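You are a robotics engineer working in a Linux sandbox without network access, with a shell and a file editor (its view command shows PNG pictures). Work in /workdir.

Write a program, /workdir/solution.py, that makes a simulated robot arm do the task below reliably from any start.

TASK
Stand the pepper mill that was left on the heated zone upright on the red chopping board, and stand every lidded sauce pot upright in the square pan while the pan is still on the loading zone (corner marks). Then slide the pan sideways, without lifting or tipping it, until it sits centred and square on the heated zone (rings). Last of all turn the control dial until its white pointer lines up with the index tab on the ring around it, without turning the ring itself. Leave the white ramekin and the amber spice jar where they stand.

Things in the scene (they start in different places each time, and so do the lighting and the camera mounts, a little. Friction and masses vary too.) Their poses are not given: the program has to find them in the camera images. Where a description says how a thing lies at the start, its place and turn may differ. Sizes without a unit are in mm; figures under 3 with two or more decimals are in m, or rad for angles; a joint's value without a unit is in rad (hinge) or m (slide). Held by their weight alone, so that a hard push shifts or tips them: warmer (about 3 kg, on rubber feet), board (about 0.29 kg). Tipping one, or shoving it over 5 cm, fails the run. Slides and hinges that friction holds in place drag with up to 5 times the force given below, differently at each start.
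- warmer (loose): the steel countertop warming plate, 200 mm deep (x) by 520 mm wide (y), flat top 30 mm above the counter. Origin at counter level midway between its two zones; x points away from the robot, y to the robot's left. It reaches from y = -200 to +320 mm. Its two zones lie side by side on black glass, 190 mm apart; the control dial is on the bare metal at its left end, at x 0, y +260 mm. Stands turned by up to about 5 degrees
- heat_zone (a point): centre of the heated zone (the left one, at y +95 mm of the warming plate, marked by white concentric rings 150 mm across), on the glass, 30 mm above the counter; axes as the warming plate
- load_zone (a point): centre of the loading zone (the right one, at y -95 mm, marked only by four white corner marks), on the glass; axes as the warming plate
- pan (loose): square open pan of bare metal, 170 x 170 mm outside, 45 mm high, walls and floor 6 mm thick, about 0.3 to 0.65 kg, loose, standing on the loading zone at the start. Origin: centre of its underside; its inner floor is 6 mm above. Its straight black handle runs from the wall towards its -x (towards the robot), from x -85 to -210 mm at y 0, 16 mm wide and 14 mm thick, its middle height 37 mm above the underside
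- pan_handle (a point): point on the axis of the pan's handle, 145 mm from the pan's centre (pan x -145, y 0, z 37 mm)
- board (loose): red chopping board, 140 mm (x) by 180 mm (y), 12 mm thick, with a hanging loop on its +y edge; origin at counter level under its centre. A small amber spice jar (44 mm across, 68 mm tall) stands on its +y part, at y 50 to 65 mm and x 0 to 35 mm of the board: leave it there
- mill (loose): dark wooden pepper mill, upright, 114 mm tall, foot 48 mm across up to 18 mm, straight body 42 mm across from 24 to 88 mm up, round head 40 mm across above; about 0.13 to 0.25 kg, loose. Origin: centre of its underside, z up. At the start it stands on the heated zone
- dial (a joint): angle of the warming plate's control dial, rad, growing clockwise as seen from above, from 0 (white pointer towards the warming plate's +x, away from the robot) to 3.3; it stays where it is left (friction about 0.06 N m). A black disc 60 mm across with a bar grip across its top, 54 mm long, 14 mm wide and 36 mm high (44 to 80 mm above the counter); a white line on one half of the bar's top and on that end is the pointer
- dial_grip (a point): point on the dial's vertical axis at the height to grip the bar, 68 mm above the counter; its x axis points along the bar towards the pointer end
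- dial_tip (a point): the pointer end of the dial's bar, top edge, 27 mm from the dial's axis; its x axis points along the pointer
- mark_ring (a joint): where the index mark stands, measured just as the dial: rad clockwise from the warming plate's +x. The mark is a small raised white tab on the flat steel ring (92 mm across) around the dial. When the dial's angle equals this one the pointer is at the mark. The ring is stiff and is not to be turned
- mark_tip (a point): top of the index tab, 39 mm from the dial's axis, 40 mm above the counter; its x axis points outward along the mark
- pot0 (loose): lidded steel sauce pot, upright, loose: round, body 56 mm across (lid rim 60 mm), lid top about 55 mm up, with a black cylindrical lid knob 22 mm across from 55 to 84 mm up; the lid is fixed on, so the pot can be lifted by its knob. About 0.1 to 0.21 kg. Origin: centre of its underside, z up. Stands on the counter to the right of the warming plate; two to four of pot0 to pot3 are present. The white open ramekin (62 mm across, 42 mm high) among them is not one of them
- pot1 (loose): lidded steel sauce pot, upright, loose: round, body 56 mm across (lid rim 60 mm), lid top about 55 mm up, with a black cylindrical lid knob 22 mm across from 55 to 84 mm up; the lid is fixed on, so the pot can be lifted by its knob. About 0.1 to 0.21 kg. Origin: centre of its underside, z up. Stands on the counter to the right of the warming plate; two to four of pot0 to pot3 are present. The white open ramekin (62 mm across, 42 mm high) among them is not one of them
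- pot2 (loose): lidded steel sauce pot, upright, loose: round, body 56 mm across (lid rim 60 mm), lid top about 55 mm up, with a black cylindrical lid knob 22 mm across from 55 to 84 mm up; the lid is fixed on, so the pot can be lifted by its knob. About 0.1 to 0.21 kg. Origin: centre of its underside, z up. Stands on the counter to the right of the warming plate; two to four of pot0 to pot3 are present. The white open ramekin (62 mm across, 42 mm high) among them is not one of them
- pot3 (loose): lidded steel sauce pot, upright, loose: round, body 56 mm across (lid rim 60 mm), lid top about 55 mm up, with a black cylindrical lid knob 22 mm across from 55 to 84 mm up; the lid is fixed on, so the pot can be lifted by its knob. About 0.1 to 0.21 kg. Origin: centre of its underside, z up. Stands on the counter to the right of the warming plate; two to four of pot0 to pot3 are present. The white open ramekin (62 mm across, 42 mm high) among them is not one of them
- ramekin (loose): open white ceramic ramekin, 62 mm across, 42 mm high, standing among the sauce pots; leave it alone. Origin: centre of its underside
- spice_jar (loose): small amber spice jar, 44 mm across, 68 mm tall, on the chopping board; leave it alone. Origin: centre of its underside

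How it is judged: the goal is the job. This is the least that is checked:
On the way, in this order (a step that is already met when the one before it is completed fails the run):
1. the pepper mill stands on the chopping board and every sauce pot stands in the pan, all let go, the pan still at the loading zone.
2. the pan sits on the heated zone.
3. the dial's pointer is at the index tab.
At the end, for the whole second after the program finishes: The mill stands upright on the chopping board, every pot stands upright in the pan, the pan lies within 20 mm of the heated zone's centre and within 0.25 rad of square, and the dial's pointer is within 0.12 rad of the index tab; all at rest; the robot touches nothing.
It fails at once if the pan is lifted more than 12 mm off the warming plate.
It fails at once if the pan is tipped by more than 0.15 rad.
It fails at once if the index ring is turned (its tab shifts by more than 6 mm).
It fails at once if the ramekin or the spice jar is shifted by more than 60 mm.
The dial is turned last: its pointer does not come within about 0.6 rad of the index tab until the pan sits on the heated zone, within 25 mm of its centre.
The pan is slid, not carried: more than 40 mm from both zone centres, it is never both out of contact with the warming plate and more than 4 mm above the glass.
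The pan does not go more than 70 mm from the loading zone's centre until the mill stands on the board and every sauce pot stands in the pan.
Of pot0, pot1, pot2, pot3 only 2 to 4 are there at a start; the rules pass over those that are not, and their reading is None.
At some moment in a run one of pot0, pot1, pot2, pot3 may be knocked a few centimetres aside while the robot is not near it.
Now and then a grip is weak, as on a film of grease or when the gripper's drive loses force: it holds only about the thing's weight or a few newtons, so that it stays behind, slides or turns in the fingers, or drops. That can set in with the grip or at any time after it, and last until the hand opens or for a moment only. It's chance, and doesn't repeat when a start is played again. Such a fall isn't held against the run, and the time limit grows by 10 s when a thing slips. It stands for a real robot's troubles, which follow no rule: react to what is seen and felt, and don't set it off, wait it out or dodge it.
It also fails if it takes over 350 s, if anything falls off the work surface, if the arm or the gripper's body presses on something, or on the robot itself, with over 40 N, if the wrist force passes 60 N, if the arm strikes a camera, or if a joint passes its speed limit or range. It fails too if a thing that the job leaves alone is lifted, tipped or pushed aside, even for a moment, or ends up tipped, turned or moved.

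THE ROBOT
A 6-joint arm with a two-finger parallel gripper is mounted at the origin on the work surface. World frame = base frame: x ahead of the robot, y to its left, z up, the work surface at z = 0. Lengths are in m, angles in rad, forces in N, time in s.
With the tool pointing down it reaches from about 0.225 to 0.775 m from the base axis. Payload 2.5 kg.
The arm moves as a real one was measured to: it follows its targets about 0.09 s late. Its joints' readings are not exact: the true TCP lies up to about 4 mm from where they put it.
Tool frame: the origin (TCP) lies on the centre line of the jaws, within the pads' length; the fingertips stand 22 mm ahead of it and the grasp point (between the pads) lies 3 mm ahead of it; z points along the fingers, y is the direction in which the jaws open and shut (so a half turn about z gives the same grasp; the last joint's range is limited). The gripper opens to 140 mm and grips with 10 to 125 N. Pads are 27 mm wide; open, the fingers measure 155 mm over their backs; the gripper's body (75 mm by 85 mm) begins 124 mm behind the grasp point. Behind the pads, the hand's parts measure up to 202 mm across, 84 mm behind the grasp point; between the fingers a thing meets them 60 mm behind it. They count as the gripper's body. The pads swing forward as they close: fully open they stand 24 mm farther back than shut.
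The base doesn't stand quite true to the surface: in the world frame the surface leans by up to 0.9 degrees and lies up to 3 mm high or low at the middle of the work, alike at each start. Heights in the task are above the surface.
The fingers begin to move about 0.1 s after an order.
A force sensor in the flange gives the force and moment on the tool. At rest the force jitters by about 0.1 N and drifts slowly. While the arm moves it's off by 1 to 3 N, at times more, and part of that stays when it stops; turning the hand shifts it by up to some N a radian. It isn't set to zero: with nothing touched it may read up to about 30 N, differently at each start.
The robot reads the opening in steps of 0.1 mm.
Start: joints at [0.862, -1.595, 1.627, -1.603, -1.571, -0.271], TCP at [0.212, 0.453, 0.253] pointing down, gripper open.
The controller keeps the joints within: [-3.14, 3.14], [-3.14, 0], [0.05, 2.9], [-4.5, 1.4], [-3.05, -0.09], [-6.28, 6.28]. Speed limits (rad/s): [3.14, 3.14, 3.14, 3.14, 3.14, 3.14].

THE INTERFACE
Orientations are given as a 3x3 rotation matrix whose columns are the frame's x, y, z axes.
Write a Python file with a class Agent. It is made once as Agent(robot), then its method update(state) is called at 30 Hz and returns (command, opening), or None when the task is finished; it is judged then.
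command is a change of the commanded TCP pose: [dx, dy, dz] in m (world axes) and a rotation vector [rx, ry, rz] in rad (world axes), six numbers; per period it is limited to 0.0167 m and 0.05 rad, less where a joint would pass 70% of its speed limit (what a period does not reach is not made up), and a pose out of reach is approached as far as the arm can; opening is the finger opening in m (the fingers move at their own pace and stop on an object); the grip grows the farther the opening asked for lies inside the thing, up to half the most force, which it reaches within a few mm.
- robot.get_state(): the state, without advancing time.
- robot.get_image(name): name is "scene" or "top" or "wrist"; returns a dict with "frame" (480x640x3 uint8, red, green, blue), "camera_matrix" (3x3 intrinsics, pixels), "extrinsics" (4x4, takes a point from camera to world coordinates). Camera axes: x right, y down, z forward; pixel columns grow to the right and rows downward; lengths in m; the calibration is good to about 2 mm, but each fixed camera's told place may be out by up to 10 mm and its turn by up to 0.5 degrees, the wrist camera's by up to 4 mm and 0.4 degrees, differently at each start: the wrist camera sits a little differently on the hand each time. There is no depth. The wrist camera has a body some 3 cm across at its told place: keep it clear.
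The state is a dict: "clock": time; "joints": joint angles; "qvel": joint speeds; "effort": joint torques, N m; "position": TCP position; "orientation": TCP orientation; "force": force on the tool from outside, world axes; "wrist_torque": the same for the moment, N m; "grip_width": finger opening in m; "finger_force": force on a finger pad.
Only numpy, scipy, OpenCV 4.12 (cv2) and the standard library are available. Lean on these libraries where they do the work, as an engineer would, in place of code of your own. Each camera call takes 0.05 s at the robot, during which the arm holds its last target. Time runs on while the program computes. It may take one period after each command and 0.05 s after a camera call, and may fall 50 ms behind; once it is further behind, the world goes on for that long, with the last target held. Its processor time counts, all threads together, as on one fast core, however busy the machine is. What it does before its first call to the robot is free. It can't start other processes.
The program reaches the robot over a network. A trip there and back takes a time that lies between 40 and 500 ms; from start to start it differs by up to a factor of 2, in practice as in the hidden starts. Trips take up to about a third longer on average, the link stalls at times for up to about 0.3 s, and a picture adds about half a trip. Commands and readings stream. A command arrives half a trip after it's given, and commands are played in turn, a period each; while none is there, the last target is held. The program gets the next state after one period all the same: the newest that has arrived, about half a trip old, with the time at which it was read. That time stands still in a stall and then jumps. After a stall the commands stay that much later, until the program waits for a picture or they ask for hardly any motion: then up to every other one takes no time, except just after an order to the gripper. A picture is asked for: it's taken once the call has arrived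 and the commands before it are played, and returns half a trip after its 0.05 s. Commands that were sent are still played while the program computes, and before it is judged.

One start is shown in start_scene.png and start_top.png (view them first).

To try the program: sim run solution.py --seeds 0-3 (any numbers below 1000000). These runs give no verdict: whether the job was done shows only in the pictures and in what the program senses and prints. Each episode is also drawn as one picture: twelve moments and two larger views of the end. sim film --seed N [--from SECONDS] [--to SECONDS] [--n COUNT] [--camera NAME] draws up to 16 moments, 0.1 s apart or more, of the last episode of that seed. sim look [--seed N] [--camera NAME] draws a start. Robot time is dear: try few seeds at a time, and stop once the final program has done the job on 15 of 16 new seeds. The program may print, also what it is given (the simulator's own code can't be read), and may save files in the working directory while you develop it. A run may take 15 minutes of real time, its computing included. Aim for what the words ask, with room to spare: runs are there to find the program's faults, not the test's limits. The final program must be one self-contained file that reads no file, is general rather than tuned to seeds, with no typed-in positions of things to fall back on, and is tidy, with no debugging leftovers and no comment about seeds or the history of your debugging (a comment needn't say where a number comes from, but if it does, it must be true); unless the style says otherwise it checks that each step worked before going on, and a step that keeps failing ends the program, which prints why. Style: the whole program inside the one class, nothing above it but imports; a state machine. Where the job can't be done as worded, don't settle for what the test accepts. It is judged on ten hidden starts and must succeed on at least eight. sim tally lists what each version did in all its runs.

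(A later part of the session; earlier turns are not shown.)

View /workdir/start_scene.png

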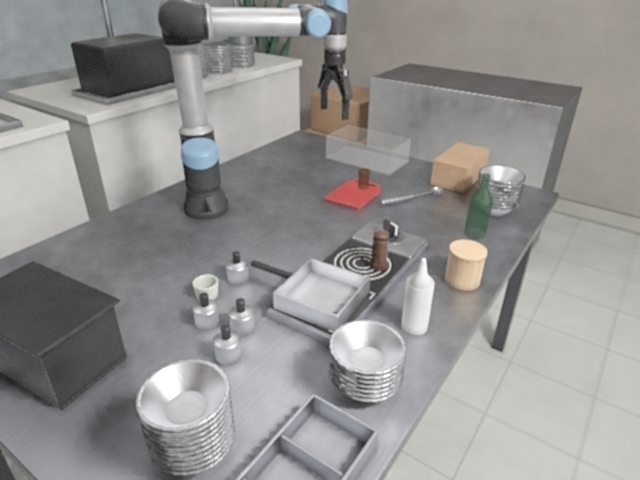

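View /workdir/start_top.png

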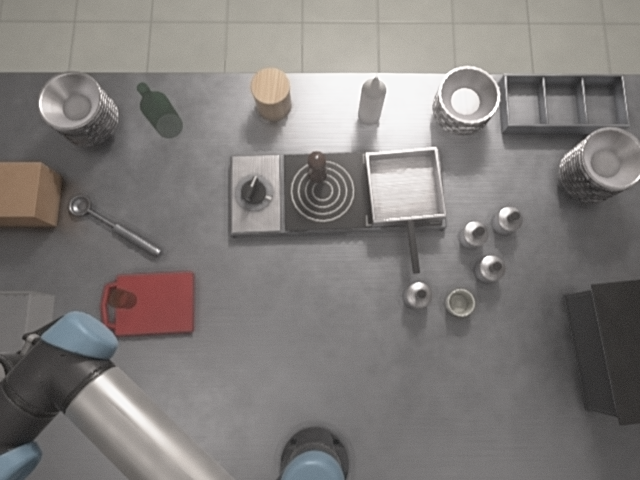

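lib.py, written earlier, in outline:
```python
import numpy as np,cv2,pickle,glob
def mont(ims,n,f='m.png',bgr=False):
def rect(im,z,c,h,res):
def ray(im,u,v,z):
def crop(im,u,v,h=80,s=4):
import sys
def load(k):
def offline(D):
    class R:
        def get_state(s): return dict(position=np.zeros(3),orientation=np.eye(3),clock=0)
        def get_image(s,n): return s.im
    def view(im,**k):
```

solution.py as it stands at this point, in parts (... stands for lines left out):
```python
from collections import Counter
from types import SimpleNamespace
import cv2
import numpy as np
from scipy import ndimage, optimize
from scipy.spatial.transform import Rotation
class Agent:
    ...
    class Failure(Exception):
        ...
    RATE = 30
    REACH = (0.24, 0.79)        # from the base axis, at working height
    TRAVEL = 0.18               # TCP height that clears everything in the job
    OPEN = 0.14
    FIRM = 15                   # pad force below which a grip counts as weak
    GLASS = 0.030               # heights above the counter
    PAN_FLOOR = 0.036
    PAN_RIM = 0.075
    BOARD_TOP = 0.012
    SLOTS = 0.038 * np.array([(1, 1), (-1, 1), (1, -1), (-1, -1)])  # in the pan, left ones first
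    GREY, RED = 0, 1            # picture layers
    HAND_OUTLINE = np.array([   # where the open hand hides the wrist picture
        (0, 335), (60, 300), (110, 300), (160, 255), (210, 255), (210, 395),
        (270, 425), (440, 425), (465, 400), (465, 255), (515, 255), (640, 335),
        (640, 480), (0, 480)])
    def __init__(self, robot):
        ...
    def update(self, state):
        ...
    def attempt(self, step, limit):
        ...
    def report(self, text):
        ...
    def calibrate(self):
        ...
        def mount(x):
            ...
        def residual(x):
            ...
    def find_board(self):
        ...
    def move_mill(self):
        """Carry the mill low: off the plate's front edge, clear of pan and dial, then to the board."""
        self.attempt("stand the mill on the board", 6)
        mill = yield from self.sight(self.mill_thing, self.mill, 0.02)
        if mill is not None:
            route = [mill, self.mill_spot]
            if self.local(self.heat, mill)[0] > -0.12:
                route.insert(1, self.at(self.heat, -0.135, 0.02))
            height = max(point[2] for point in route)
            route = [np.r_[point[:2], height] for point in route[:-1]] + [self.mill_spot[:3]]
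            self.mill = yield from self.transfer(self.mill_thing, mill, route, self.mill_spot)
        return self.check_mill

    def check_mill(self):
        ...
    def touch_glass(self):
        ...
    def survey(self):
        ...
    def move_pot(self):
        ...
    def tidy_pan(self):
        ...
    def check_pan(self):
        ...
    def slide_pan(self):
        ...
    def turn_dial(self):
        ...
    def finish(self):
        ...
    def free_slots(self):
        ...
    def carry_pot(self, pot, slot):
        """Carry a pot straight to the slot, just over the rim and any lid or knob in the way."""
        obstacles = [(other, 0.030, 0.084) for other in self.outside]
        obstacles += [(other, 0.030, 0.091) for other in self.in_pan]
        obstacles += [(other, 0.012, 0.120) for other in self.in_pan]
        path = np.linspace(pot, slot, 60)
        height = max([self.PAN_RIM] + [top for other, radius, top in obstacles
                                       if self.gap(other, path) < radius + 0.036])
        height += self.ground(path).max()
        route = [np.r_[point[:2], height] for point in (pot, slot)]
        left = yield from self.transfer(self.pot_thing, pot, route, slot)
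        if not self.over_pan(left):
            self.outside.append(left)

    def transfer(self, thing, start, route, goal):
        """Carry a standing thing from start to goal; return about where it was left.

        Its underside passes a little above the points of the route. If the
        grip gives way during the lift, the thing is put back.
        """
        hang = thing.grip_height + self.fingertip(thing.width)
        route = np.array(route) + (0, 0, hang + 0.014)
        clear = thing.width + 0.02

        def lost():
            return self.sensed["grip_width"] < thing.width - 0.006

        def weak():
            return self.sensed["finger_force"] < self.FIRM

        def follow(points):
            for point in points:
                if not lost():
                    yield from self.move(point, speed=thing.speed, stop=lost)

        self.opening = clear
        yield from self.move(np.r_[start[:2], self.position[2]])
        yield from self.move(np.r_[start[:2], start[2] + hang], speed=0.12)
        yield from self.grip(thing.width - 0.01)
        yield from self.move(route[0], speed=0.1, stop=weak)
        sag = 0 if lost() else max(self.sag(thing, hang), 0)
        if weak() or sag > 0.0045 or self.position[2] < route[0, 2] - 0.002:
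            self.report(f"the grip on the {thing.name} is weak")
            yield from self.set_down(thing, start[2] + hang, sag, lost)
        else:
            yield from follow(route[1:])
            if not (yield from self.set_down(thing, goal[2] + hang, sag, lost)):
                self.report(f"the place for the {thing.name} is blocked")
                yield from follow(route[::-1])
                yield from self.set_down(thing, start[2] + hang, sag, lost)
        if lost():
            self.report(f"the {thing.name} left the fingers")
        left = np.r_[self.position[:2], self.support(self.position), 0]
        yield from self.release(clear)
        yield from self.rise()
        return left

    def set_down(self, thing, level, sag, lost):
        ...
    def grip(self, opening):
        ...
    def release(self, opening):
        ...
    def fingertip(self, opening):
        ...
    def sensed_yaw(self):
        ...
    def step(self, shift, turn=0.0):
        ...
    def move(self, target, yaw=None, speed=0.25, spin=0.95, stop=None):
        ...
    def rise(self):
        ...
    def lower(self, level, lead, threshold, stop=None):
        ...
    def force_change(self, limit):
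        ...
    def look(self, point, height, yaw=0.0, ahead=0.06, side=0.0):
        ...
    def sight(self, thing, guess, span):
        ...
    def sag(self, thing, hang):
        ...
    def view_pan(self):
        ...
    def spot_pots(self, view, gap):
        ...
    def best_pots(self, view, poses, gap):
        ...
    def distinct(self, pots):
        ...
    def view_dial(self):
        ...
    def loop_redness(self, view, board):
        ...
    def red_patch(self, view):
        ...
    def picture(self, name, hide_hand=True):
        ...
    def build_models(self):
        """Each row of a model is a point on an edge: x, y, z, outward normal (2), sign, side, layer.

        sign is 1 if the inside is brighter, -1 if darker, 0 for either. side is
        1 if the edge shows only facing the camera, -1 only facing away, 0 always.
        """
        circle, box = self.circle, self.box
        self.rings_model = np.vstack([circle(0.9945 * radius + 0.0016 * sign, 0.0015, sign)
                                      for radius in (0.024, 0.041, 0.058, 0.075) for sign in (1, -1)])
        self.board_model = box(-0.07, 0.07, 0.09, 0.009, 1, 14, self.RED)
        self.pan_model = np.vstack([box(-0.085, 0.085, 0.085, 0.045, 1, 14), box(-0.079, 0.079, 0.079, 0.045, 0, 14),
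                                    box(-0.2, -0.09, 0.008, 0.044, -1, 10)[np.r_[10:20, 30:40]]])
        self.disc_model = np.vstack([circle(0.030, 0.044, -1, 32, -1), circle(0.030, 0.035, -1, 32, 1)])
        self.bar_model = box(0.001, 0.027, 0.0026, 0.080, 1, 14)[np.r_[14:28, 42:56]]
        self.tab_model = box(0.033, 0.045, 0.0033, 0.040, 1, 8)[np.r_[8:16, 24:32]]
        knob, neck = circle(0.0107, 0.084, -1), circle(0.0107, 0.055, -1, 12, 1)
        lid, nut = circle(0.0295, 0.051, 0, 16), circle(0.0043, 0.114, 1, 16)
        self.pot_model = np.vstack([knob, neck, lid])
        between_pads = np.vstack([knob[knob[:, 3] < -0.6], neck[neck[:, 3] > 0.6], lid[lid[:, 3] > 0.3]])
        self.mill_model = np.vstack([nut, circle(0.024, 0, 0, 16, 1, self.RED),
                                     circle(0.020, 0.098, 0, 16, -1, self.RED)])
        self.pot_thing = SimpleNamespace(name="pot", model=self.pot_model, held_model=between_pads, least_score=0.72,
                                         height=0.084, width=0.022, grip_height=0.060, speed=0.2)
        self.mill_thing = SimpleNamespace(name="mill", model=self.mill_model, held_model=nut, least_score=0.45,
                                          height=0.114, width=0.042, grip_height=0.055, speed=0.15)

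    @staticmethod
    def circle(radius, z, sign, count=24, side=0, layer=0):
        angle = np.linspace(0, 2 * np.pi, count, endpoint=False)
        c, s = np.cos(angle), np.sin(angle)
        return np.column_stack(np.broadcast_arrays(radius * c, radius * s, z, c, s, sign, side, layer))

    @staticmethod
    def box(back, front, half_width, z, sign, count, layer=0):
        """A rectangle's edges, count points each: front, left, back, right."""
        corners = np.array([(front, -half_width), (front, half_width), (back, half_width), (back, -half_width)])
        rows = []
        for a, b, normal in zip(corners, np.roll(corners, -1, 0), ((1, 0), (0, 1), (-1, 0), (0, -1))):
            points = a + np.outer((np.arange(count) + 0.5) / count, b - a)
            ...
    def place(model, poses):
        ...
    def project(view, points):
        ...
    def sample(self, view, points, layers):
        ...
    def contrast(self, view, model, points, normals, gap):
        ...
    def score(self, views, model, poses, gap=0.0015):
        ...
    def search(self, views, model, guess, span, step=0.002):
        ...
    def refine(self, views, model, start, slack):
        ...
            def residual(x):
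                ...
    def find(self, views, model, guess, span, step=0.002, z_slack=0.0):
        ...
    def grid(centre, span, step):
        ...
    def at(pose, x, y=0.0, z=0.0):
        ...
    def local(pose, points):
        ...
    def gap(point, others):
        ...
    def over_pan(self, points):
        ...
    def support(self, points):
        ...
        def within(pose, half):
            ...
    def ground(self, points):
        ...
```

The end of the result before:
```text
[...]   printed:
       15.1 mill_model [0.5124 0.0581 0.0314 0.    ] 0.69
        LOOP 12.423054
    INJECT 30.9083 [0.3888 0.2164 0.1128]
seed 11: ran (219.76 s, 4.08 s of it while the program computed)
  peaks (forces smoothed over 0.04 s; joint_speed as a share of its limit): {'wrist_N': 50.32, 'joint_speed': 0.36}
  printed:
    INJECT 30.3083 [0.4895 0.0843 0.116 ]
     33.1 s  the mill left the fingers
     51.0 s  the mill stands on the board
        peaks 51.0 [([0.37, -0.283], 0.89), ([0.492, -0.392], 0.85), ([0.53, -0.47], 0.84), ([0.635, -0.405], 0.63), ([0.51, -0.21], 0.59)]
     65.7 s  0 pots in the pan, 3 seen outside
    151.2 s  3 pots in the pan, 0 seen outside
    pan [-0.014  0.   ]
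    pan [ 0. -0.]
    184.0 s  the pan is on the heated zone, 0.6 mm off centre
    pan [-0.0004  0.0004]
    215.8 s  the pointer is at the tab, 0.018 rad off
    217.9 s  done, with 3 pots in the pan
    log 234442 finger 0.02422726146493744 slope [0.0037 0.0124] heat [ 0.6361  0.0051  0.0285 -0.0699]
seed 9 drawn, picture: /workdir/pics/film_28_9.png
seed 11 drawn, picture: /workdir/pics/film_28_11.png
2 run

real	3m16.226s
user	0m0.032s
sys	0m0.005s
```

```bash
cd /workdir; sim film --seed 9 --from 30.8 --to 32.2 --n 12 --camera wrist; python3 -c "
from lib import *
D=load(234442);T=D['trace'];print(D['vars']['board'],D['vars']['heat'])
F=np.linalg.norm(T[:,4:7]-np.median(T[:,4:7],0),axis=1);print(np.unique(T[F>20,0].round()))
print(T[(T[:,0]>30)&(T[:,0]<33.5)][::3][:,[0,1,2,3,4,5,6,7,8,11]].round(4))"
```

```text
picture: /workdir/pics/part_0_9.png
[ 0.4354  0.3347  0.0005 -0.0908] [ 0.6361  0.0051  0.0285 -0.0699]
[31. 32. 33.]
[[30.0417  0.5018  0.0378  0.1189 -5.2071  2.7799 -4.4732  0.0398 61.5667  0.1179]
 [30.125   0.5009  0.0413  0.1186 -5.0427  2.6693 -4.4083  0.0398 61.567   0.1174]
 [30.2417  0.4991  0.0481  0.1182 -5.1862  2.6283 -4.5088  0.0398 61.5673  0.1167]
 [30.3417  0.4971  0.0556  0.1177 -5.2083  2.3103 -4.4265  0.0398 61.5668  0.116 ]
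 [30.4333  0.4949  0.0637  0.1172 -4.7771  3.0251 -4.1728  0.0398 61.5667  0.1153]
 [30.5417  0.492   0.0745  0.1165 -4.1234  3.4917 -4.2074  0.0398 61.5652  0.1145]
 [30.65    0.4888  0.0867  0.1157 -5.0917  3.0731 -2.6527  0.0457  0.      0.1136]
 [30.7417  0.486   0.0977  0.1152 -5.4755  1.1991  0.1576  0.048   3.7076  0.1127]
 [30.8333  0.4829  0.1094  0.1144 -4.5565  2.235  -1.5109  0.048   0.1792  0.1118]
 [30.925   0.4797  0.1216  0.1137 -4.4734  1.9484 -2.225   0.048   0.3745  0.1109]
 [31.05    0.4751  0.1389  0.1126 -5.2894  2.3011 -2.2294  0.048   0.3193  0.11  ]
 [31.1167  0.4726  0.1484  0.112  -5.1324  2.5278 -2.5116  0.048   0.276   0.109 ]
 [31.2167  0.4687  0.1627  0.111  -4.5599  2.3418 -2.9213  0.048   0.2497  0.1081]
 [31.3417  0.4646  0.1803  0.1104 -4.4096 -7.149  26.3486  0.0367 35.4701  0.1073]
 [31.4417  0.4623  0.1942  0.1112 -3.3656 -5.058  27.3737  0.0336 73.2073  0.107 ]
 [31.5417  0.4594  0.208   0.1111 -2.9994 -6.8546 37.9782  0.0336 75.4608  0.107 ]
 [31.6417  0.4568  0.2205  0.1111 -2.7817 -6.623  45.3678  0.0336 77.095   0.107 ]
 [31.7333  0.456   0.224   0.1111 -1.8837 -8.9699 45.9265  0.0336 77.2158  0.107 ]
 [31.825   0.4559  0.2242  0.1112 -1.7358 -9.9129 45.948   0.0336 77.2369  0.107 ]
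 [31.9333  0.4559  0.2242  0.1112 -1.9352 -9.8791 45.8947  0.0336 77.2225  0.107 ]
 [32.0417  0.4559  0.2242  0.1112 -1.9177 -9.7645 45.8597  0.0336 77.2183  0.107 ]
 [32.1417  0.4559  0.2242  0.1112 -2.0915 -9.7718 45.8632  0.0336 77.2191  0.107 ]
 [32.2333  0.4559  0.2242  0.1112 -1.8329 -9.7523 45.9827  0.0336 77.2203  0.107 ]
 [32.3417  0.4559  0.2242  0.1112 -1.9239 -9.7953 45.8467  0.0336 77.2198  0.107 ]
 [32.4417  0.4559  0.2242  0.1112 -1.9675 -9.7859 45.9243  0.0336 77.2189  0.107 ]
 [32.55    0.4559  0.2242  0.1112 -2.0187 -9.703  45.6284  0.0336 77.2183  0.107 ]
 [32.625   0.4559  0.2242  0.1112 -2.0494 -9.7621 45.8616  0.0336 77.2187  0.107 ]
 [32.75    0.4559  0.2242  0.1112 -1.9112 -9.7695 45.8685  0.0336 77.2183  0.107 ]
 [32.8333  0.4559  0.2242  0.1112 -1.8185 -9.7163 45.7769  0.0336 77.2186  0.107 ]
 [32.925   0.4559  0.2242  0.1112 -1.8075 -9.7225 45.8858  0.0336 77.2181  0.1112]
 [33.0417  0.4559  0.2242  0.1112 -1.8464 -9.5701 45.7385  0.0336 77.219   0.1112]
 [33.15    0.4559  0.2242  0.1112 -1.8908 -9.5918 45.7795  0.0336 77.2183  0.1112]
 [33.225   0.4559  0.2242  0.1112 -1.9296 -9.57   45.8617  0.0336 77.2191  0.1112]
 [33.35    0.4559  0.2242  0.1112 -1.8209 -9.6606 45.5987  0.0336 77.1874  0.1112]
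 [33.4333  0.4549  0.225   0.1103 -4.0148  4.5534  3.9571  0.0455  3.618   0.1112]]
```

View /workdir/pics/part_0_9.png

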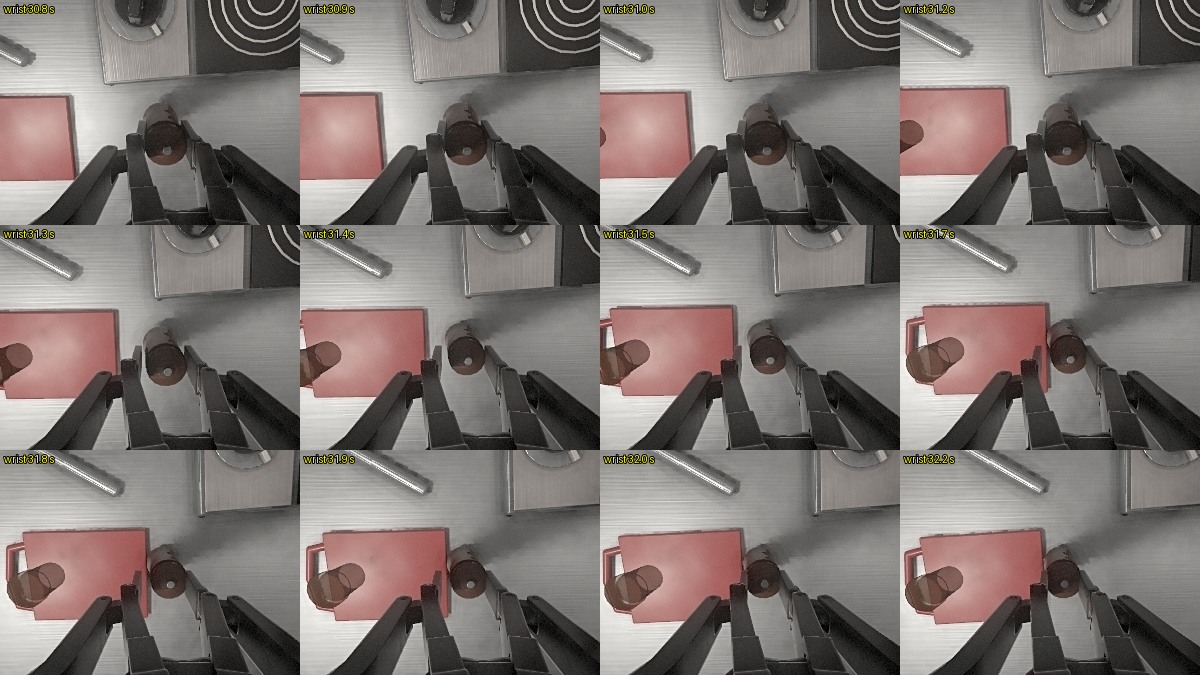

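```bash
cd /workdir; python3 - <<'E'
s=open('solution.py').read()
def rep(a,b,n=1):
    global s
    assert s.count(a)==n,(a,s.count(a)); s=s.replace(a,b)
def block(a,b,new):
    global s
    i=s.index(a);j=s.index(b,i); s=s[:i]+new+s[j:]
block("            height = max(point[2] for point in route)","            self.mill = yield",'''            height = self.heat[2] + 0.018
            route = [np.r_[point[:2], height] for point in route]
''')
rep("height += self.ground(path).max()","height += self.ground(path).max() + 0.02")
rep('''        Its underside passes a little above the points of the route. If the
        grip gives way during the lift, the thing is put back.
''','''        Its underside follows the level route. If the grip gives way during the
        lift the thing is put back; if it slides far down later, it is set down there.
''')
rep("(0, 0, hang + 0.014)","(0, 0, hang)")
rep('''        def weak():''','''        def sliding_out():
            return self.sensed["grip_width"] < thing.least_width

        def weak():''')
rep('''                if not lost():
                    yield from self.move(point, speed=thing.speed, stop=lost)''','''                if not sliding_out():
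                    yield from self.move(point, speed=thing.speed, stop=sliding_out)''')
rep('''            if not (yield from self.set_down(thing, goal[2] + hang, sag, lost)):''','''            level = goal[2] if self.gap(self.position, [goal]) < 0.01 else self.support(self.position)
            if not (yield from self.set_down(thing, level + hang, sag, lost)):''')
block("        self.pot_thing = Simple","    @staticmethod\n    def circle",'''        self.pot_thing = SimpleNamespace(
            name="pot", model=self.pot_model, held_model=between_pads, least_score=0.72,
            height=0.084, grip_height=0.060, width=0.022, least_width=0.016, speed=0.2)
        self.mill_thing = SimpleNamespace(
            name="mill", model=self.mill_model, held_model=nut, least_score=0.5,
            height=0.114, grip_height=0.055, width=0.042, least_width=0.0385, speed=0.1)

''')
open('solution.py','w').write(s)
E
cat solution.py devtail.txt inject.txt > dev.py; time sim run dev.py --seeds 9,14 | cut -c1-190; cat solution.py
```

```text
seed 9: ran (235.41 s, 4.06 s of it while the program computed)
  peaks (forces smoothed over 0.04 s; joint_speed as a share of its limit): {'wrist_N': 19.91, 'joint_speed': 0.36}
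  printed:
       15.1 mill_model [0.5124 0.0581 0.0314 0.    ] 0.68
        LOOP 12.37165
    INJECT 32.1917 [0.3888 0.216  0.1251]
     35.0 s  the mill left the fingers
     55.4 s  the mill stands on the board
     71.8 s  0 pots in the pan, 2 seen outside
    123.6 s  the grip on the pot is weak
    155.7 s  2 pots in the pan, 0 seen outside
    pan [ 0.014 -0.   ]
    pan [ 0. -0.]
    198.7 s  the pan is on the heated zone, 0.7 mm off centre
    pan [0.0005 0.0005]
    231.3 s  the pointer is at the tab, 0.003 rad off
    233.4 s  done, with 2 pots in the pan
    log 242583 finger 0.021233725632373635 slope [0.0043 0.0128] heat [0.5658 0.0165 0.0314 0.0803]
seed 14: ran (211.95 s, 3.85 s of it while the program computed)
  peaks (forces smoothed over 0.04 s; joint_speed as a share of its limit): {'wrist_N': 13.96, 'joint_speed': 0.36}
  printed:
       15.3 mill_model [0.7082 0.064  0.0311 0.    ] 0.64
    INJECT 32.9 [0.5076 0.0534 0.1248]
     35.7 s  the mill left the fingers
     57.8 s  the mill stands on the board
        peaks 57.8 [([0.405, -0.385], 0.88), ([0.452, -0.292], 0.86), ([0.332, -0.298], 0.62), ([0.56, -0.242], 0.57)]
        peaks 71.5 [([0.458, -0.305], 0.71), ([0.41, -0.392], 0.71)]
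     73.8 s  0 pots in the pan, 2 seen outside
    143.9 s  2 pots in the pan, 0 seen outside
    pan [-0.014 -0.   ]
    pan [0. 0.]
    178.0 s  the pan is on the heated zone, 0.3 mm off centre
    pan [0.     0.0003]
    207.9 s  the pointer is at the tab, 0.014 rad off
    210.0 s  done, with 2 pots in the pan
    log 260283 finger 0.021840611537728465 slope [0.0069 0.01  ] heat [0.6588 0.017  0.0311 0.0651]
seed 9 drawn, picture: /workdir/pics/film_30_9.png
seed 14 drawn, picture: /workdir/pics/film_30_14.png
2 run
from collections import Counter
from types import SimpleNamespace

import cv2
import numpy as np
from scipy import ndimage, optimize
from scipy.spatial.transform import Rotation


class Agent:
    """Clears the heated zone, loads the pan, slides it over and sets the dial.

    A state machine: each state is a generator that yields one command per
    period and returns the next state. Things are found by fitting edge models
    to the pictures. A pose is (x, y, z, yaw) of a thing's origin.
    """

    class Failure(Exception):
        """A step cannot be completed."""

    RATE = 30
    REACH = (0.24, 0.79)        # from the base axis, at working height
    TRAVEL = 0.18               # TCP height that clears everything in the job
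    OPEN = 0.14
    FIRM = 15                   # pad force below which a grip counts as weak
    GLASS = 0.030               # heights above the counter
    PAN_FLOOR = 0.036
    PAN_RIM = 0.075
    BOARD_TOP = 0.012
    SLOTS = 0.038 * np.array([(1, 1), (-1, 1), (1, -1), (-1, -1)])  # in the pan, left ones first
    GREY, RED = 0, 1            # picture layers
    HAND_OUTLINE = np.array([   # where the open hand hides the wrist picture
        (0, 335), (60, 300), (110, 300), (160, 255), (210, 255), (210, 395),
        (270, 425), (440, 425), (465, 400), (465, 255), (515, 255), (640, 335),
        (640, 480), (0, 480)])

    def __init__(self, robot):
        self.robot = robot
        self.build_models()
        self.sensed = robot.get_state()
        self.position = np.array(self.sensed["position"])   # as commanded; the tool always points down
        self.yaw = self.sensed_yaw()
        self.opening = self.OPEN
        self.mount = np.eye(4)      # correction of the wrist camera's told pose
        self.finger = 0.022         # shut fingertips ahead of the TCP
        self.levels = []            # points measured on the counter
        self.heat = self.dial = self.pan = self.board = self.mill = None
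        self.mill_spot = self.tab = None
        self.in_pan, self.outside, self.misses = [], [], []
        self.pot_count = 0
        self.tries = Counter()
        self.state = self.calibrate()

    def update(self, state):
        self.sensed = state
        while self.state is not None:
            try:
                return next(self.state), self.opening
            except StopIteration as finished:
                self.state = finished.value() if finished.value else None
            except self.Failure as failure:
                print(f"Stopped: {failure}")
                self.state = None
        return None

    def attempt(self, step, limit):
        self.tries[step] += 1
        if self.tries[step] > limit:
            raise self.Failure(f"could not {step} in {limit} tries")

    def report(self, text):
        print(f"{self.sensed['clock']:5.1f} s  {text}")

    # ------------------------------------------------------------------ states

    def calibrate(self):
        """Find the rings and correct the wrist camera's mount from them."""
        self.attempt("find the heated zone", 3)
        top = self.picture("top")
        middle, span = (self.REACH[1] / 2, 0, self.GLASS, 0), (0.39, 0.4, 0, 0)
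        rough, _ = self.search([top], self.rings_model[::5], middle, span, 0.0025)
        views, seen = [], []
        for yaw, height, side in ((np.pi / 2, 0.15, 0), (0, 0.25, -0.12), (0, 0.15, 0),
                                  (0, 0.25, 0.12), (-np.pi / 2, 0.15, 0)):
            view = yield from self.look(rough, height, yaw, side=side)
            pose, score = self.find([view], self.rings_model, rough, (0.026, 0.026, 0.004, 0))
            if score > 0.55:
                views.append(view)
                seen.append((pose[:3] - view.T[:3, 3]) @ view.T[:3, :3])
        if len(views) < 4:
            return self.calibrate

        def mount(x):
            return np.block([[Rotation.from_rotvec(x[:3]).as_matrix(), x[3:6, None]], [0, 0, 0, 1]])

        def residual(x):
            errors = [x[:3] / 0.005, x[3:6] / 0.003]
            for view, point in zip(views, seen):
                local = np.linalg.solve(view.T @ mount(x), np.r_[x[6:], 1])
                errors += [(local[:2] * point[2] / local[2] - point[:2]) / 0.0003,
                           [(local[2] - point[2]) / 0.002]]
            return np.concatenate(errors)

        fit = optimize.least_squares(residual, np.r_[np.zeros(6), rough[:3]], loss="soft_l1")
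        self.mount = mount(fit.x)
        for view in views:
            view.T = view.T @ self.mount
        self.heat = np.r_[fit.x[6:], 0]
        self.levels.append(self.heat[:3] - (0, 0, self.GLASS))

        guess = self.at(self.heat, 0, 0.165, -self.GLASS)
        self.dial, score = self.find(views, self.disc_model, guess, (0.03, 0.008, 0.004, 0))
        self.mill, mill_score = self.find(views, self.mill_model, self.heat, (0.09, 0.09, 0, 0))
        if score < 0.4 or mill_score < 0.4:
            raise self.Failure("the dial or the pepper mill is not on the warming plate")
        across = self.dial - self.heat
        self.heat[3] = np.arctan2(-across[0], across[1])
        self.pan = self.at(self.heat, 0, -0.19)
        self.board = np.r_[self.red_patch(top).mean(0), 0]
        return self.find_board

    def find_board(self):
        """Choose where the mill will stand: on the half away from the loop and the jar."""
        self.attempt("find the chopping board", 3)
        first = yield from self.look(self.board, 0.23, ahead=0.09)
        centre, size, angle = cv2.minAreaRect(self.red_patch(first)[:, :2].astype(np.float32))
        self.board = np.r_[centre, self.ground(centre), np.radians(angle - 90 * (size[0] > size[1]))]
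        second = yield from self.look(self.board, 0.2, ahead=0.03)
        board, score = self.find([first, second], self.board_model, self.board, (0.012, 0.012, 0.008, 0.06), 0.003)
        if score < 0.45:
            return self.find_board
        self.board = max(board, board + (0, 0, 0, np.pi), key=lambda pose: self.loop_redness(first, pose))
        self.levels.append(self.board[:3])
        self.mill_spot = self.at(self.board, 0, -0.035, self.BOARD_TOP)
        return self.move_mill

    def move_mill(self):
        """Carry the mill low: off the plate's front edge, clear of pan and dial, then to the board."""
        self.attempt("stand the mill on the board", 6)
        mill = yield from self.sight(self.mill_thing, self.mill, 0.02)
        if mill is not None:
            route = [mill, self.mill_spot]
            if self.local(self.heat, mill)[0] > -0.12:
                route.insert(1, self.at(self.heat, -0.135, 0.02))
            height = self.heat[2] + 0.018
            route = [np.r_[point[:2], height] for point in route]
            self.mill = yield from self.transfer(self.mill_thing, mill, route, self.mill_spot)
        return self.check_mill

    def check_mill(self):
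        mill = yield from self.sight(self.mill_thing, self.mill, 0.1)
        if mill is None:
            raise self.Failure("the mill no longer stands upright")
        self.mill = mill
        if np.all(np.abs(self.local(self.board, mill)) < (0.04, 0.06)):
            self.report("the mill stands on the board")
            return self.touch_glass
        return self.move_mill

    def touch_glass(self):
        """Tie the fingertips' height to the heights that the camera gives."""
        self.attempt("touch the glass", 2)
        self.outside = self.spot_pots(self.picture("top"), 0.003)
        self.opening = 0
        yield from self.move(np.r_[self.heat[:2], self.TRAVEL], 0)
        level = self.heat[2] + self.finger
        yield from self.move(np.r_[self.heat[:2], level + 0.010])
        touched = yield from self.lower(level - 0.008, 0.0012, 2.5)
        height = self.sensed["position"][2]
        yield from self.rise()
        if not touched or height > level + 0.0085:
            return self.touch_glass
        self.finger = height - self.heat[2]
        yield from self.view_pan()
        return self.survey

    def survey(self):
        """Look over all of the counter that the arm reaches on its right."""
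        self.attempt("gather the pots", 8)
        found = self.outside
        for share in (0.66, 0.38):
            self.opening = self.OPEN
            yield from self.move((share * self.REACH[1], -self.REACH[1] / 2, 0.35), 0)
            found = self.spot_pots(self.picture("wrist"), 0.002) + found
        self.outside = self.distinct(pot for pot in found
                                     if sum(self.gap(pot, [miss]) < 0.02 for miss in self.misses) < 2)
        self.report(f"{len(self.in_pan)} pots in the pan, {len(self.outside)} seen outside")
        if self.outside:
            return self.move_pot
        if len(self.in_pan) < max(self.pot_count, 2):
            raise self.Failure("a pot is missing or no longer stands upright")
        return self.slide_pan

    def move_pot(self):
        """Take the pot nearest to the pan to the farthest free corner."""
        self.attempt("stand the pots in the pan", 14)
        self.outside.sort(key=lambda pot: -self.gap(pot, [self.pan]))
        guess = self.outside.pop()
        pot = yield from self.sight(self.pot_thing, guess, 0.07)
        if pot is None:
            self.misses.append(guess)
            return self.move_pot if self.outside else self.survey
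        self.outside = self.distinct([pot] + self.outside)[1:]
        self.levels.append(pot[:3] - (0, 0, self.support(pot) - self.ground(pot)))
        free = self.free_slots()
        if not free:
            self.outside.append(pot)
            return self.tidy_pan
        self.pot_count = max(self.pot_count, len(self.in_pan) + 1)
        yield from self.carry_pot(pot, free[0])
        return self.check_pan

    def tidy_pan(self):
        """Make room by moving the worst placed pot into a corner."""
        self.attempt("make room in the pan", 4)
        slots = [self.at(self.pan, *slot) for slot in self.SLOTS]
        self.in_pan.sort(key=lambda pot: self.gap(pot, slots))
        pot = yield from self.sight(self.pot_thing, self.in_pan.pop(), 0.01)
        if pot is not None and self.free_slots():
            yield from self.carry_pot(pot, min(self.free_slots(), key=lambda slot: self.gap(slot, [pot])))
        return self.check_pan

    def check_pan(self):
        yield from self.view_pan()
        if len(self.in_pan) == len(self.SLOTS):
            return self.slide_pan
        return self.move_pot if self.outside else self.survey

    def slide_pan(self):
        """Push on a wall with both fingers spread, which also squares the pan."""
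        yield from self.view_pan()
        if len(self.in_pan) < self.pot_count:
            raise self.Failure("a pot in the pan no longer stands upright")
        error = -self.local(self.heat, self.pan)
        skew = self.pan[3] - self.heat[3]
        if np.linalg.norm(error) < 0.008 and abs(skew) < 0.08:
            self.report(f"the pan is on the heated zone, {1000 * np.linalg.norm(error):.1f} mm off centre")
            return self.turn_dial
        self.attempt("slide the pan onto the heated zone", 6)
        heading = self.heat[3] + np.pi / 2 * np.round(np.arctan2(error[1], error[0]) / (np.pi / 2))
        contact = 0.085 + 0.0135
        start = self.at(np.r_[self.pan[:3], heading], -contact - 0.008 - 0.055 * abs(skew))
        end = self.at(np.r_[self.heat[:3], heading], -contact)
        self.opening = 0.09
        for point in (start, end):
            point[2] = self.ground(point) + self.GLASS + 0.02 + self.fingertip(self.opening)
        yield from self.move(np.r_[start[:2], self.TRAVEL], heading)
        yield from self.move(np.r_[start[:2], start[2] + 0.03])
        if not (yield from self.lower(start[2], 0.003, 6)):
            yield from self.move(end[:3], speed=0.04, stop=self.force_change(30))
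            self.pan[:2] = self.at(np.r_[self.position, heading], contact)[:2]
        yield from self.move(self.at(np.r_[self.position, heading], -0.006)[:3])
        yield from self.rise()
        return self.slide_pan

    def turn_dial(self):
        pointer, tab = yield from self.view_dial()
        if abs(tab - pointer) < 0.04:
            self.report(f"the pointer is at the tab, {abs(tab - pointer):.3f} rad off")
            return self.finish
        self.attempt("turn the dial to the tab", 5)
        yaw = (self.heat[3] - (pointer + tab) / 2 + np.pi / 2) % np.pi - np.pi / 2 + (tab - pointer) / 2
        self.opening = 0.04
        yield from self.move(np.r_[self.dial[:2], self.TRAVEL], yaw)
        yield from self.move(np.r_[self.dial[:2], self.dial[2] + 0.054 + self.finger], speed=0.12)
        if (yield from self.grip(0.011)):
            yield from self.move(self.position, yaw + pointer - tab, spin=0.7, stop=self.force_change(30))
        yield from self.release(0.04)
        yield from self.rise()
        return self.turn_dial

    def finish(self):
        yield from self.view_pan()
        if len(self.in_pan) < self.pot_count or self.gap(self.pan, [self.heat]) > 0.015:
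< truncated lines 314-493 >
...s[best] < thing.least_score - 0.1:
            return None
        second = yield from self.look(poses[best], 0.15, ahead=0)
        pose, score = self.find([first, second], thing.model, poses[best], (0.006, 0.006, 0.012, 0))
        return pose if score > thing.least_score else None

    def sag(self, thing, hang):
        """How far the held thing has slid down between the pads."""
        view = self.picture("wrist", hide_hand=False)
        middle = np.r_[self.position - (0, 0, hang + 0.02), self.yaw]
        poses = self.grid(middle, (0, 0, 0.03, 0), (1, 1, 0.001, 1)).reshape(-1, 4)
        return self.position[2] - hang - poses[self.score([view], thing.held_model, poses, 0.0007).argmax(), 2]

    def view_pan(self):
        """Update the pan's pose and the list of pots that stand in it."""
        for ahead, side in ((0.075, 0), (0.06, 0.05), (0.09, -0.05)):
            view = yield from self.look(self.pan, 0.19, ahead=ahead, side=side)
            guess = np.r_[self.pan[:2], self.ground(self.pan) + self.GLASS, self.pan[3]]
            pan, score = self.find([view], self.pan_model, guess, (0.03, 0.03, 0, 0.16), 0.003, 0.003)
            if score > 0.55:
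                break
        else:
            raise self.Failure("cannot make out the pan")
        self.pan = pan
        spots = self.grid((0, 0), (0.054, 0.054), (0.002, 0.002)).reshape(-1, 2)
        self.in_pan = self.best_pots(view, np.array([self.at(pan, *spot, 0.006) for spot in spots]), 0.0015)

    def spot_pots(self, view, gap):
        """Poses of what look like pots standing outside the pan, right of the heated zone."""
        poses = self.grid((np.mean(self.REACH), 0, 0, 0), (0.29, 0.62, 0, 0), (0.0025, 0.0025, 1, 1)).reshape(-1, 4)
        reachable = np.linalg.norm(poses[:, :2], axis=1) < self.REACH[1]
        poses = poses[reachable & (self.local(self.heat, poses)[:, 1] < -0.1) & ~self.over_pan(poses)]
        poses[:, 2] = self.support(poses)
        return self.best_pots(view, poses, gap)

    def best_pots(self, view, poses, gap):
        scores = self.score([view], self.pot_model, poses, gap)
        order = np.argsort(-scores)
        return self.distinct(poses[order[scores[order] > self.pot_thing.least_score - 0.04]])

    def distinct(self, pots):
        """Drop each sighting that overlaps an earlier one."""
        kept = []
        for pot in pots:
            if self.gap(pot, kept) > 0.05:
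                kept.append(pot)
        return kept

    def view_dial(self):
        """Angles of the pointer and the tab, clockwise from the plate's x axis."""
        views = []
        for ahead, side in ((0.075, 0), (0.02, 0.06), (0.02, -0.06)):
            views.append((yield from self.look(self.dial, 0.18, ahead=ahead, side=side)))
        sweep = np.r_[self.dial[:3], self.heat[3] - 1.65]
        sweep[:3] = self.find(views, self.disc_model, sweep, (0.006, 0.006, 0.004, 0))[0][:3]
        bar, _ = self.search(views, self.bar_model, sweep, (0, 0, 0, 1.9))
        self.dial, bar_score = self.refine(views, np.vstack([self.bar_model, self.disc_model]), bar,
                                           (0.003, 0.003, 0.003, 0.1))
        sweep[:3] = self.dial[:3]
        if bar_score < 0.4:
            raise self.Failure("cannot make out the dial's pointer")
        if self.tab is None:        # measured once: near the tab the pointer partly hides it
            tab, _ = self.search(views, self.tab_model, sweep, (0, 0, 0, 1.9))
            self.tab, tab_score = self.refine(views, self.tab_model, tab, (0, 0, 0, 0.1))
            if tab_score < 0.2:
                raise self.Failure("cannot make out the index tab")
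        return self.heat[3] - self.dial[3], self.heat[3] - self.tab[3]

    def loop_redness(self, view, board):
        """How red it is where the hanging loop would be if the board lay this way round."""
        spots = self.grid((0, 0.115), (0.04, 0.014), (0.004, 0.002)).reshape(-1, 2)
        points = np.array([self.at(board, *spot, self.BOARD_TOP / 2)[:3] for spot in spots])
        return np.percentile(np.nan_to_num(self.sample(view, points, np.full(len(points), self.RED))), 85)

    def red_patch(self, view):
        """Outline of the largest red region, as points at the board's height."""
        mask = (np.nan_to_num(view.layers[self.RED]) > 14).astype(np.uint8)
        size = 1 + int(0.016 * view.K[0, 0] / view.T[2, 3])
        mask = cv2.morphologyEx(mask, cv2.MORPH_OPEN, np.ones((size, size), np.uint8))
        contours, _ = cv2.findContours(mask, cv2.RETR_EXTERNAL, cv2.CHAIN_APPROX_NONE)
        if not contours:
            raise self.Failure("cannot see the red chopping board")
        pixels = max(contours, key=cv2.contourArea)[:, 0]
        rays = np.c_[pixels, np.ones(len(pixels))] @ np.linalg.inv(view.K).T @ view.T[:3, :3].T
        return view.T[:3, 3] + rays * (self.BOARD_TOP - view.T[2, 3]) / rays[:, 2:]

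    def picture(self, name, hide_hand=True):
        image = self.robot.get_image(name)
        rgb = image["frame"].astype(np.float32)
        grey = 40 * np.log(rgb.mean(2) + 20)
        red = 67 * (rgb[..., 0] - rgb[..., 1]) / (rgb[..., 0] + rgb[..., 1] + 20)
        layers = np.stack([cv2.GaussianBlur(layer, (0, 0), 0.7) for layer in (grey, red)])
        pose = np.array(image["extrinsics"])
        if name == "wrist":
            pose = pose @ self.mount
            if hide_hand:
                hand = cv2.fillPoly(np.zeros(grey.shape, np.uint8), [self.HAND_OUTLINE], 1)
                layers[:, hand > 0] = np.nan
        return SimpleNamespace(layers=layers, K=np.array(image["camera_matrix"]), T=pose)

    # ------------------------------------------------------------- edge models

    def build_models(self):
        """Each row of a model is a point on an edge: x, y, z, outward normal (2), sign, side, layer.

        sign is 1 if the inside is brighter, -1 if darker, 0 for either. side is
        1 if the edge shows only facing the camera, -1 only facing away, 0 always.
        """
        circle, box = self.circle, self.box
        self.rings_model = np.vstack([circle(0.9945 * radius + 0.0016 * sign, 0.0015, sign)
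                                      for radius in (0.024, 0.041, 0.058, 0.075) for sign in (1, -1)])
        self.board_model = box(-0.07, 0.07, 0.09, 0.009, 1, 14, self.RED)
        self.pan_model = np.vstack([box(-0.085, 0.085, 0.085, 0.045, 1, 14), box(-0.079, 0.079, 0.079, 0.045, 0, 14),
                                    box(-0.2, -0.09, 0.008, 0.044, -1, 10)[np.r_[10:20, 30:40]]])
        self.disc_model = np.vstack([circle(0.030, 0.044, -1, 32, -1), circle(0.030, 0.035, -1, 32, 1)])
        self.bar_model = box(0.001, 0.027, 0.0026, 0.080, 1, 14)[np.r_[14:28, 42:56]]
        self.tab_model = box(0.033, 0.045, 0.0033, 0.040, 1, 8)[np.r_[8:16, 24:32]]
        knob, neck = circle(0.0107, 0.084, -1), circle(0.0107, 0.055, -1, 12, 1)
        lid, nut = circle(0.0295, 0.051, 0, 16), circle(0.0043, 0.114, 1, 16)
        self.pot_model = np.vstack([knob, neck, lid])
        between_pads = np.vstack([knob[knob[:, 3] < -0.6], neck[neck[:, 3] > 0.6], lid[lid[:, 3] > 0.3]])
        self.mill_model = np.vstack([nut, circle(0.024, 0, 0, 16, 1, self.RED),
                                     circle(0.020, 0.098, 0, 16, -1, self.RED)])
        self.pot_thing = SimpleNamespace(
            name="pot", model=self.pot_model, held_model=between_pads, least_score=0.72,
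            height=0.084, grip_height=0.060, width=0.022, least_width=0.016, speed=0.2)
        self.mill_thing = SimpleNamespace(
            name="mill", model=self.mill_model, held_model=nut, least_score=0.5,
            height=0.114, grip_height=0.055, width=0.042, least_width=0.0385, speed=0.1)

    @staticmethod
    def circle(radius, z, sign, count=24, side=0, layer=0):
        angle = np.linspace(0, 2 * np.pi, count, endpoint=False)
        c, s = np.cos(angle), np.sin(angle)
        return np.column_stack(np.broadcast_arrays(radius * c, radius * s, z, c, s, sign, side, layer))

    @staticmethod
    def box(back, front, half_width, z, sign, count, layer=0):
        """A rectangle's edges, count points each: front, left, back, right."""
        corners = np.array([(front, -half_width), (front, half_width), (back, half_width), (back, -half_width)])
        rows = []
        for a, b, normal in zip(corners, np.roll(corners, -1, 0), ((1, 0), (0, 1), (-1, 0), (0, -1))):
            points = a + np.outer((np.arange(count) + 0.5) / count, b - a)
            rows.append(np.column_stack(np.broadcast_arrays(*points.T, z, *normal, sign, 0, layer)))
        return np.vstack(rows)

    @staticmethod
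    def place(model, poses):
        """World points and normals of a model at one pose or many."""
        poses = np.asarray(poses)[..., None, :]
        c, s = np.cos(poses[..., 3]), np.sin(poses[..., 3])
        x, y, z, nx, ny = model.T[:5]
        points = np.stack(np.broadcast_arrays(c * x - s * y, s * x + c * y, z), -1) + poses[..., :3]
        return points, np.stack(np.broadcast_arrays(c * nx - s * ny, s * nx + c * ny, 0), -1)

    @staticmethod
    def project(view, points):
        pixels = (points - view.T[:3, 3]) @ (view.T[:3, :3] @ view.K.T)
        return pixels[..., :2] / pixels[..., 2:]

    def sample(self, view, points, layers):
        pixels = self.project(view, points)
        values = np.empty(points.shape[:-1], np.float32)
        for layer in np.unique(layers).astype(int):
            rows = layers == layer
            values[..., rows] = ndimage.map_coordinates(
                view.layers[layer], [pixels[..., rows, 1], pixels[..., rows, 0]], order=1, cval=np.nan)
        return values

    def contrast(self, view, model, points, normals, gap):
        """Step in the picture across each edge point; NaN where it cannot be seen."""
        sign, side, layers = model.T[5:]
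        step = self.sample(view, points - gap * normals, layers) - self.sample(view, points + gap * normals, layers)
        facing = ((view.T[:3, 3] - points) * normals).sum(-1)
        return np.where(facing * side < 0, np.nan, np.where(sign == 0, np.abs(step), step * sign))

    def score(self, views, model, poses, gap=0.0015):
        """How well each pose matches the pictures, up to 1."""
        poses = np.atleast_2d(poses)
        scores = []
        for chunk in np.array_split(poses, 1 + len(poses) // 2000):
            points, normals = self.place(model, chunk)
            votes = np.tanh(np.hstack([self.contrast(view, model, points, normals, gap) for view in views]) / 6)
            scores.append(np.nansum(votes, 1) / np.maximum(np.isfinite(votes).sum(1), 0.6 * len(model) * len(views)))
        return np.concatenate(scores)

    def search(self, views, model, guess, span, step=0.002):
        poses = self.grid(guess, span, (step, step, 0.004, 0.02)).reshape(-1, 4)
        scores = self.score(views, model, poses, 0.75 * step)
        return poses[scores.argmax()], scores.max()

    def refine(self, views, model, start, slack):
        """Pull the model onto the nearest edges; slack is the leeway in each coordinate.

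        Blur makes bright areas look a little larger, so that is fitted as well.
        """
        pose = start
        for reach in (0.003, 0.0015, 0.001):
            points, normals = self.place(model, pose)
            shifts = np.linspace(-reach, reach, 31)
            matches = []
            for view in views:
                steps = np.nan_to_num(self.contrast(view, model, points + shifts[:, None, None] * normals, normals, 0.0005))
                best, strength = steps.argmax(0), steps.max(0)
                across = self.project(view, points + 0.001 * normals) - self.project(view, points)
                weight = np.tanh(strength / 6) * (strength > 1) * (best > 0) * (best < len(shifts) - 1)
                across *= (weight / np.linalg.norm(across, axis=1))[:, None]
                matches.append((view, self.project(view, points + shifts[best, None] * normals), across))

            def residual(x):
                moved = self.place(model, start + x[:4] * slack)[0] + 0.0004 * x[4] * model[:, 5:6] * normals
                return np.concatenate([((self.project(view, moved) - edge) * across).sum(1)
                                       for view, edge, across in matches] + [0.5 * x])

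            pose = start + optimize.least_squares(residual, np.zeros(5), loss="soft_l1", f_scale=0.5).x[:4] * slack
        return pose, self.score(views, model, pose)[0]

    def find(self, views, model, guess, span, step=0.002, z_slack=0.0):
        """Search within span of the guess, then refine."""
        pose, _ = self.search(views, model, guess, span, step)
        return self.refine(views, model, pose, np.where(np.array(span) > 0, (0.005, 0.005, 0.008, 0.05), (0, 0, z_slack, 0)))

    # ---------------------------------------------------------------- geometry

    @staticmethod
    def grid(centre, span, step):
        axes = [c + d * np.arange(-round(s / d), round(s / d) + 1) for c, s, d in zip(centre, span, step)]
        return np.stack(np.meshgrid(*axes, indexing="ij"), -1)

    @staticmethod
    def at(pose, x, y=0.0, z=0.0):
        """The pose shifted along its own axes."""
        c, s = np.cos(pose[3]), np.sin(pose[3])
        return pose + np.array([c * x - s * y, s * x + c * y, z, 0])

    @staticmethod
    def local(pose, points):
        """Horizontal coordinates of points in the pose's frame."""
        c, s = np.cos(pose[3]), np.sin(pose[3])
        return (points[..., :2] - pose[:2]) @ np.array([(c, -s), (s, c)])

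    @staticmethod
    def gap(point, others):
        """Horizontal distance to the nearest of the others."""
        return min((np.linalg.norm(point[:2] - other[:2]) for other in others), default=np.inf)

    def over_pan(self, points):
        """Whether points lie over the pan or its handle."""
        x, y = np.moveaxis(self.local(self.pan, points), -1, 0)
        return (x < 0.11) & np.where(x > -0.11, np.abs(y) < 0.115, (x > -0.23) & (np.abs(y) < 0.028))

    def support(self, points):
        """Height of whatever a thing would stand on: counter, board, warming plate or pan."""
        def within(pose, half):
            return np.all(np.abs(self.local(pose, points)) < half, axis=-1)

        return self.ground(points) + np.select(
            [within(self.pan, 0.079), within(self.at(self.heat, 0, -0.035), (0.1, 0.26)), within(self.board, (0.07, 0.09))],
            [self.PAN_FLOOR, self.GLASS, self.BOARD_TOP])

    def ground(self, points):
        """Height of the counter, from a plane through the points measured on it."""
        levels = np.array(self.levels)
        centre = levels.mean(0)
        slope = np.linalg.lstsq(np.vstack([levels[:, :2] - centre[:2], 0.06 * np.eye(2)]),
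                                np.r_[levels[:, 2] - centre[2], 0, 0], rcond=None)[0]
        return centre[2] + (np.asarray(points)[..., :2] - centre[:2]) @ slope

real	3m46.740s
user	0m0.029s
sys	0m0.005s
```

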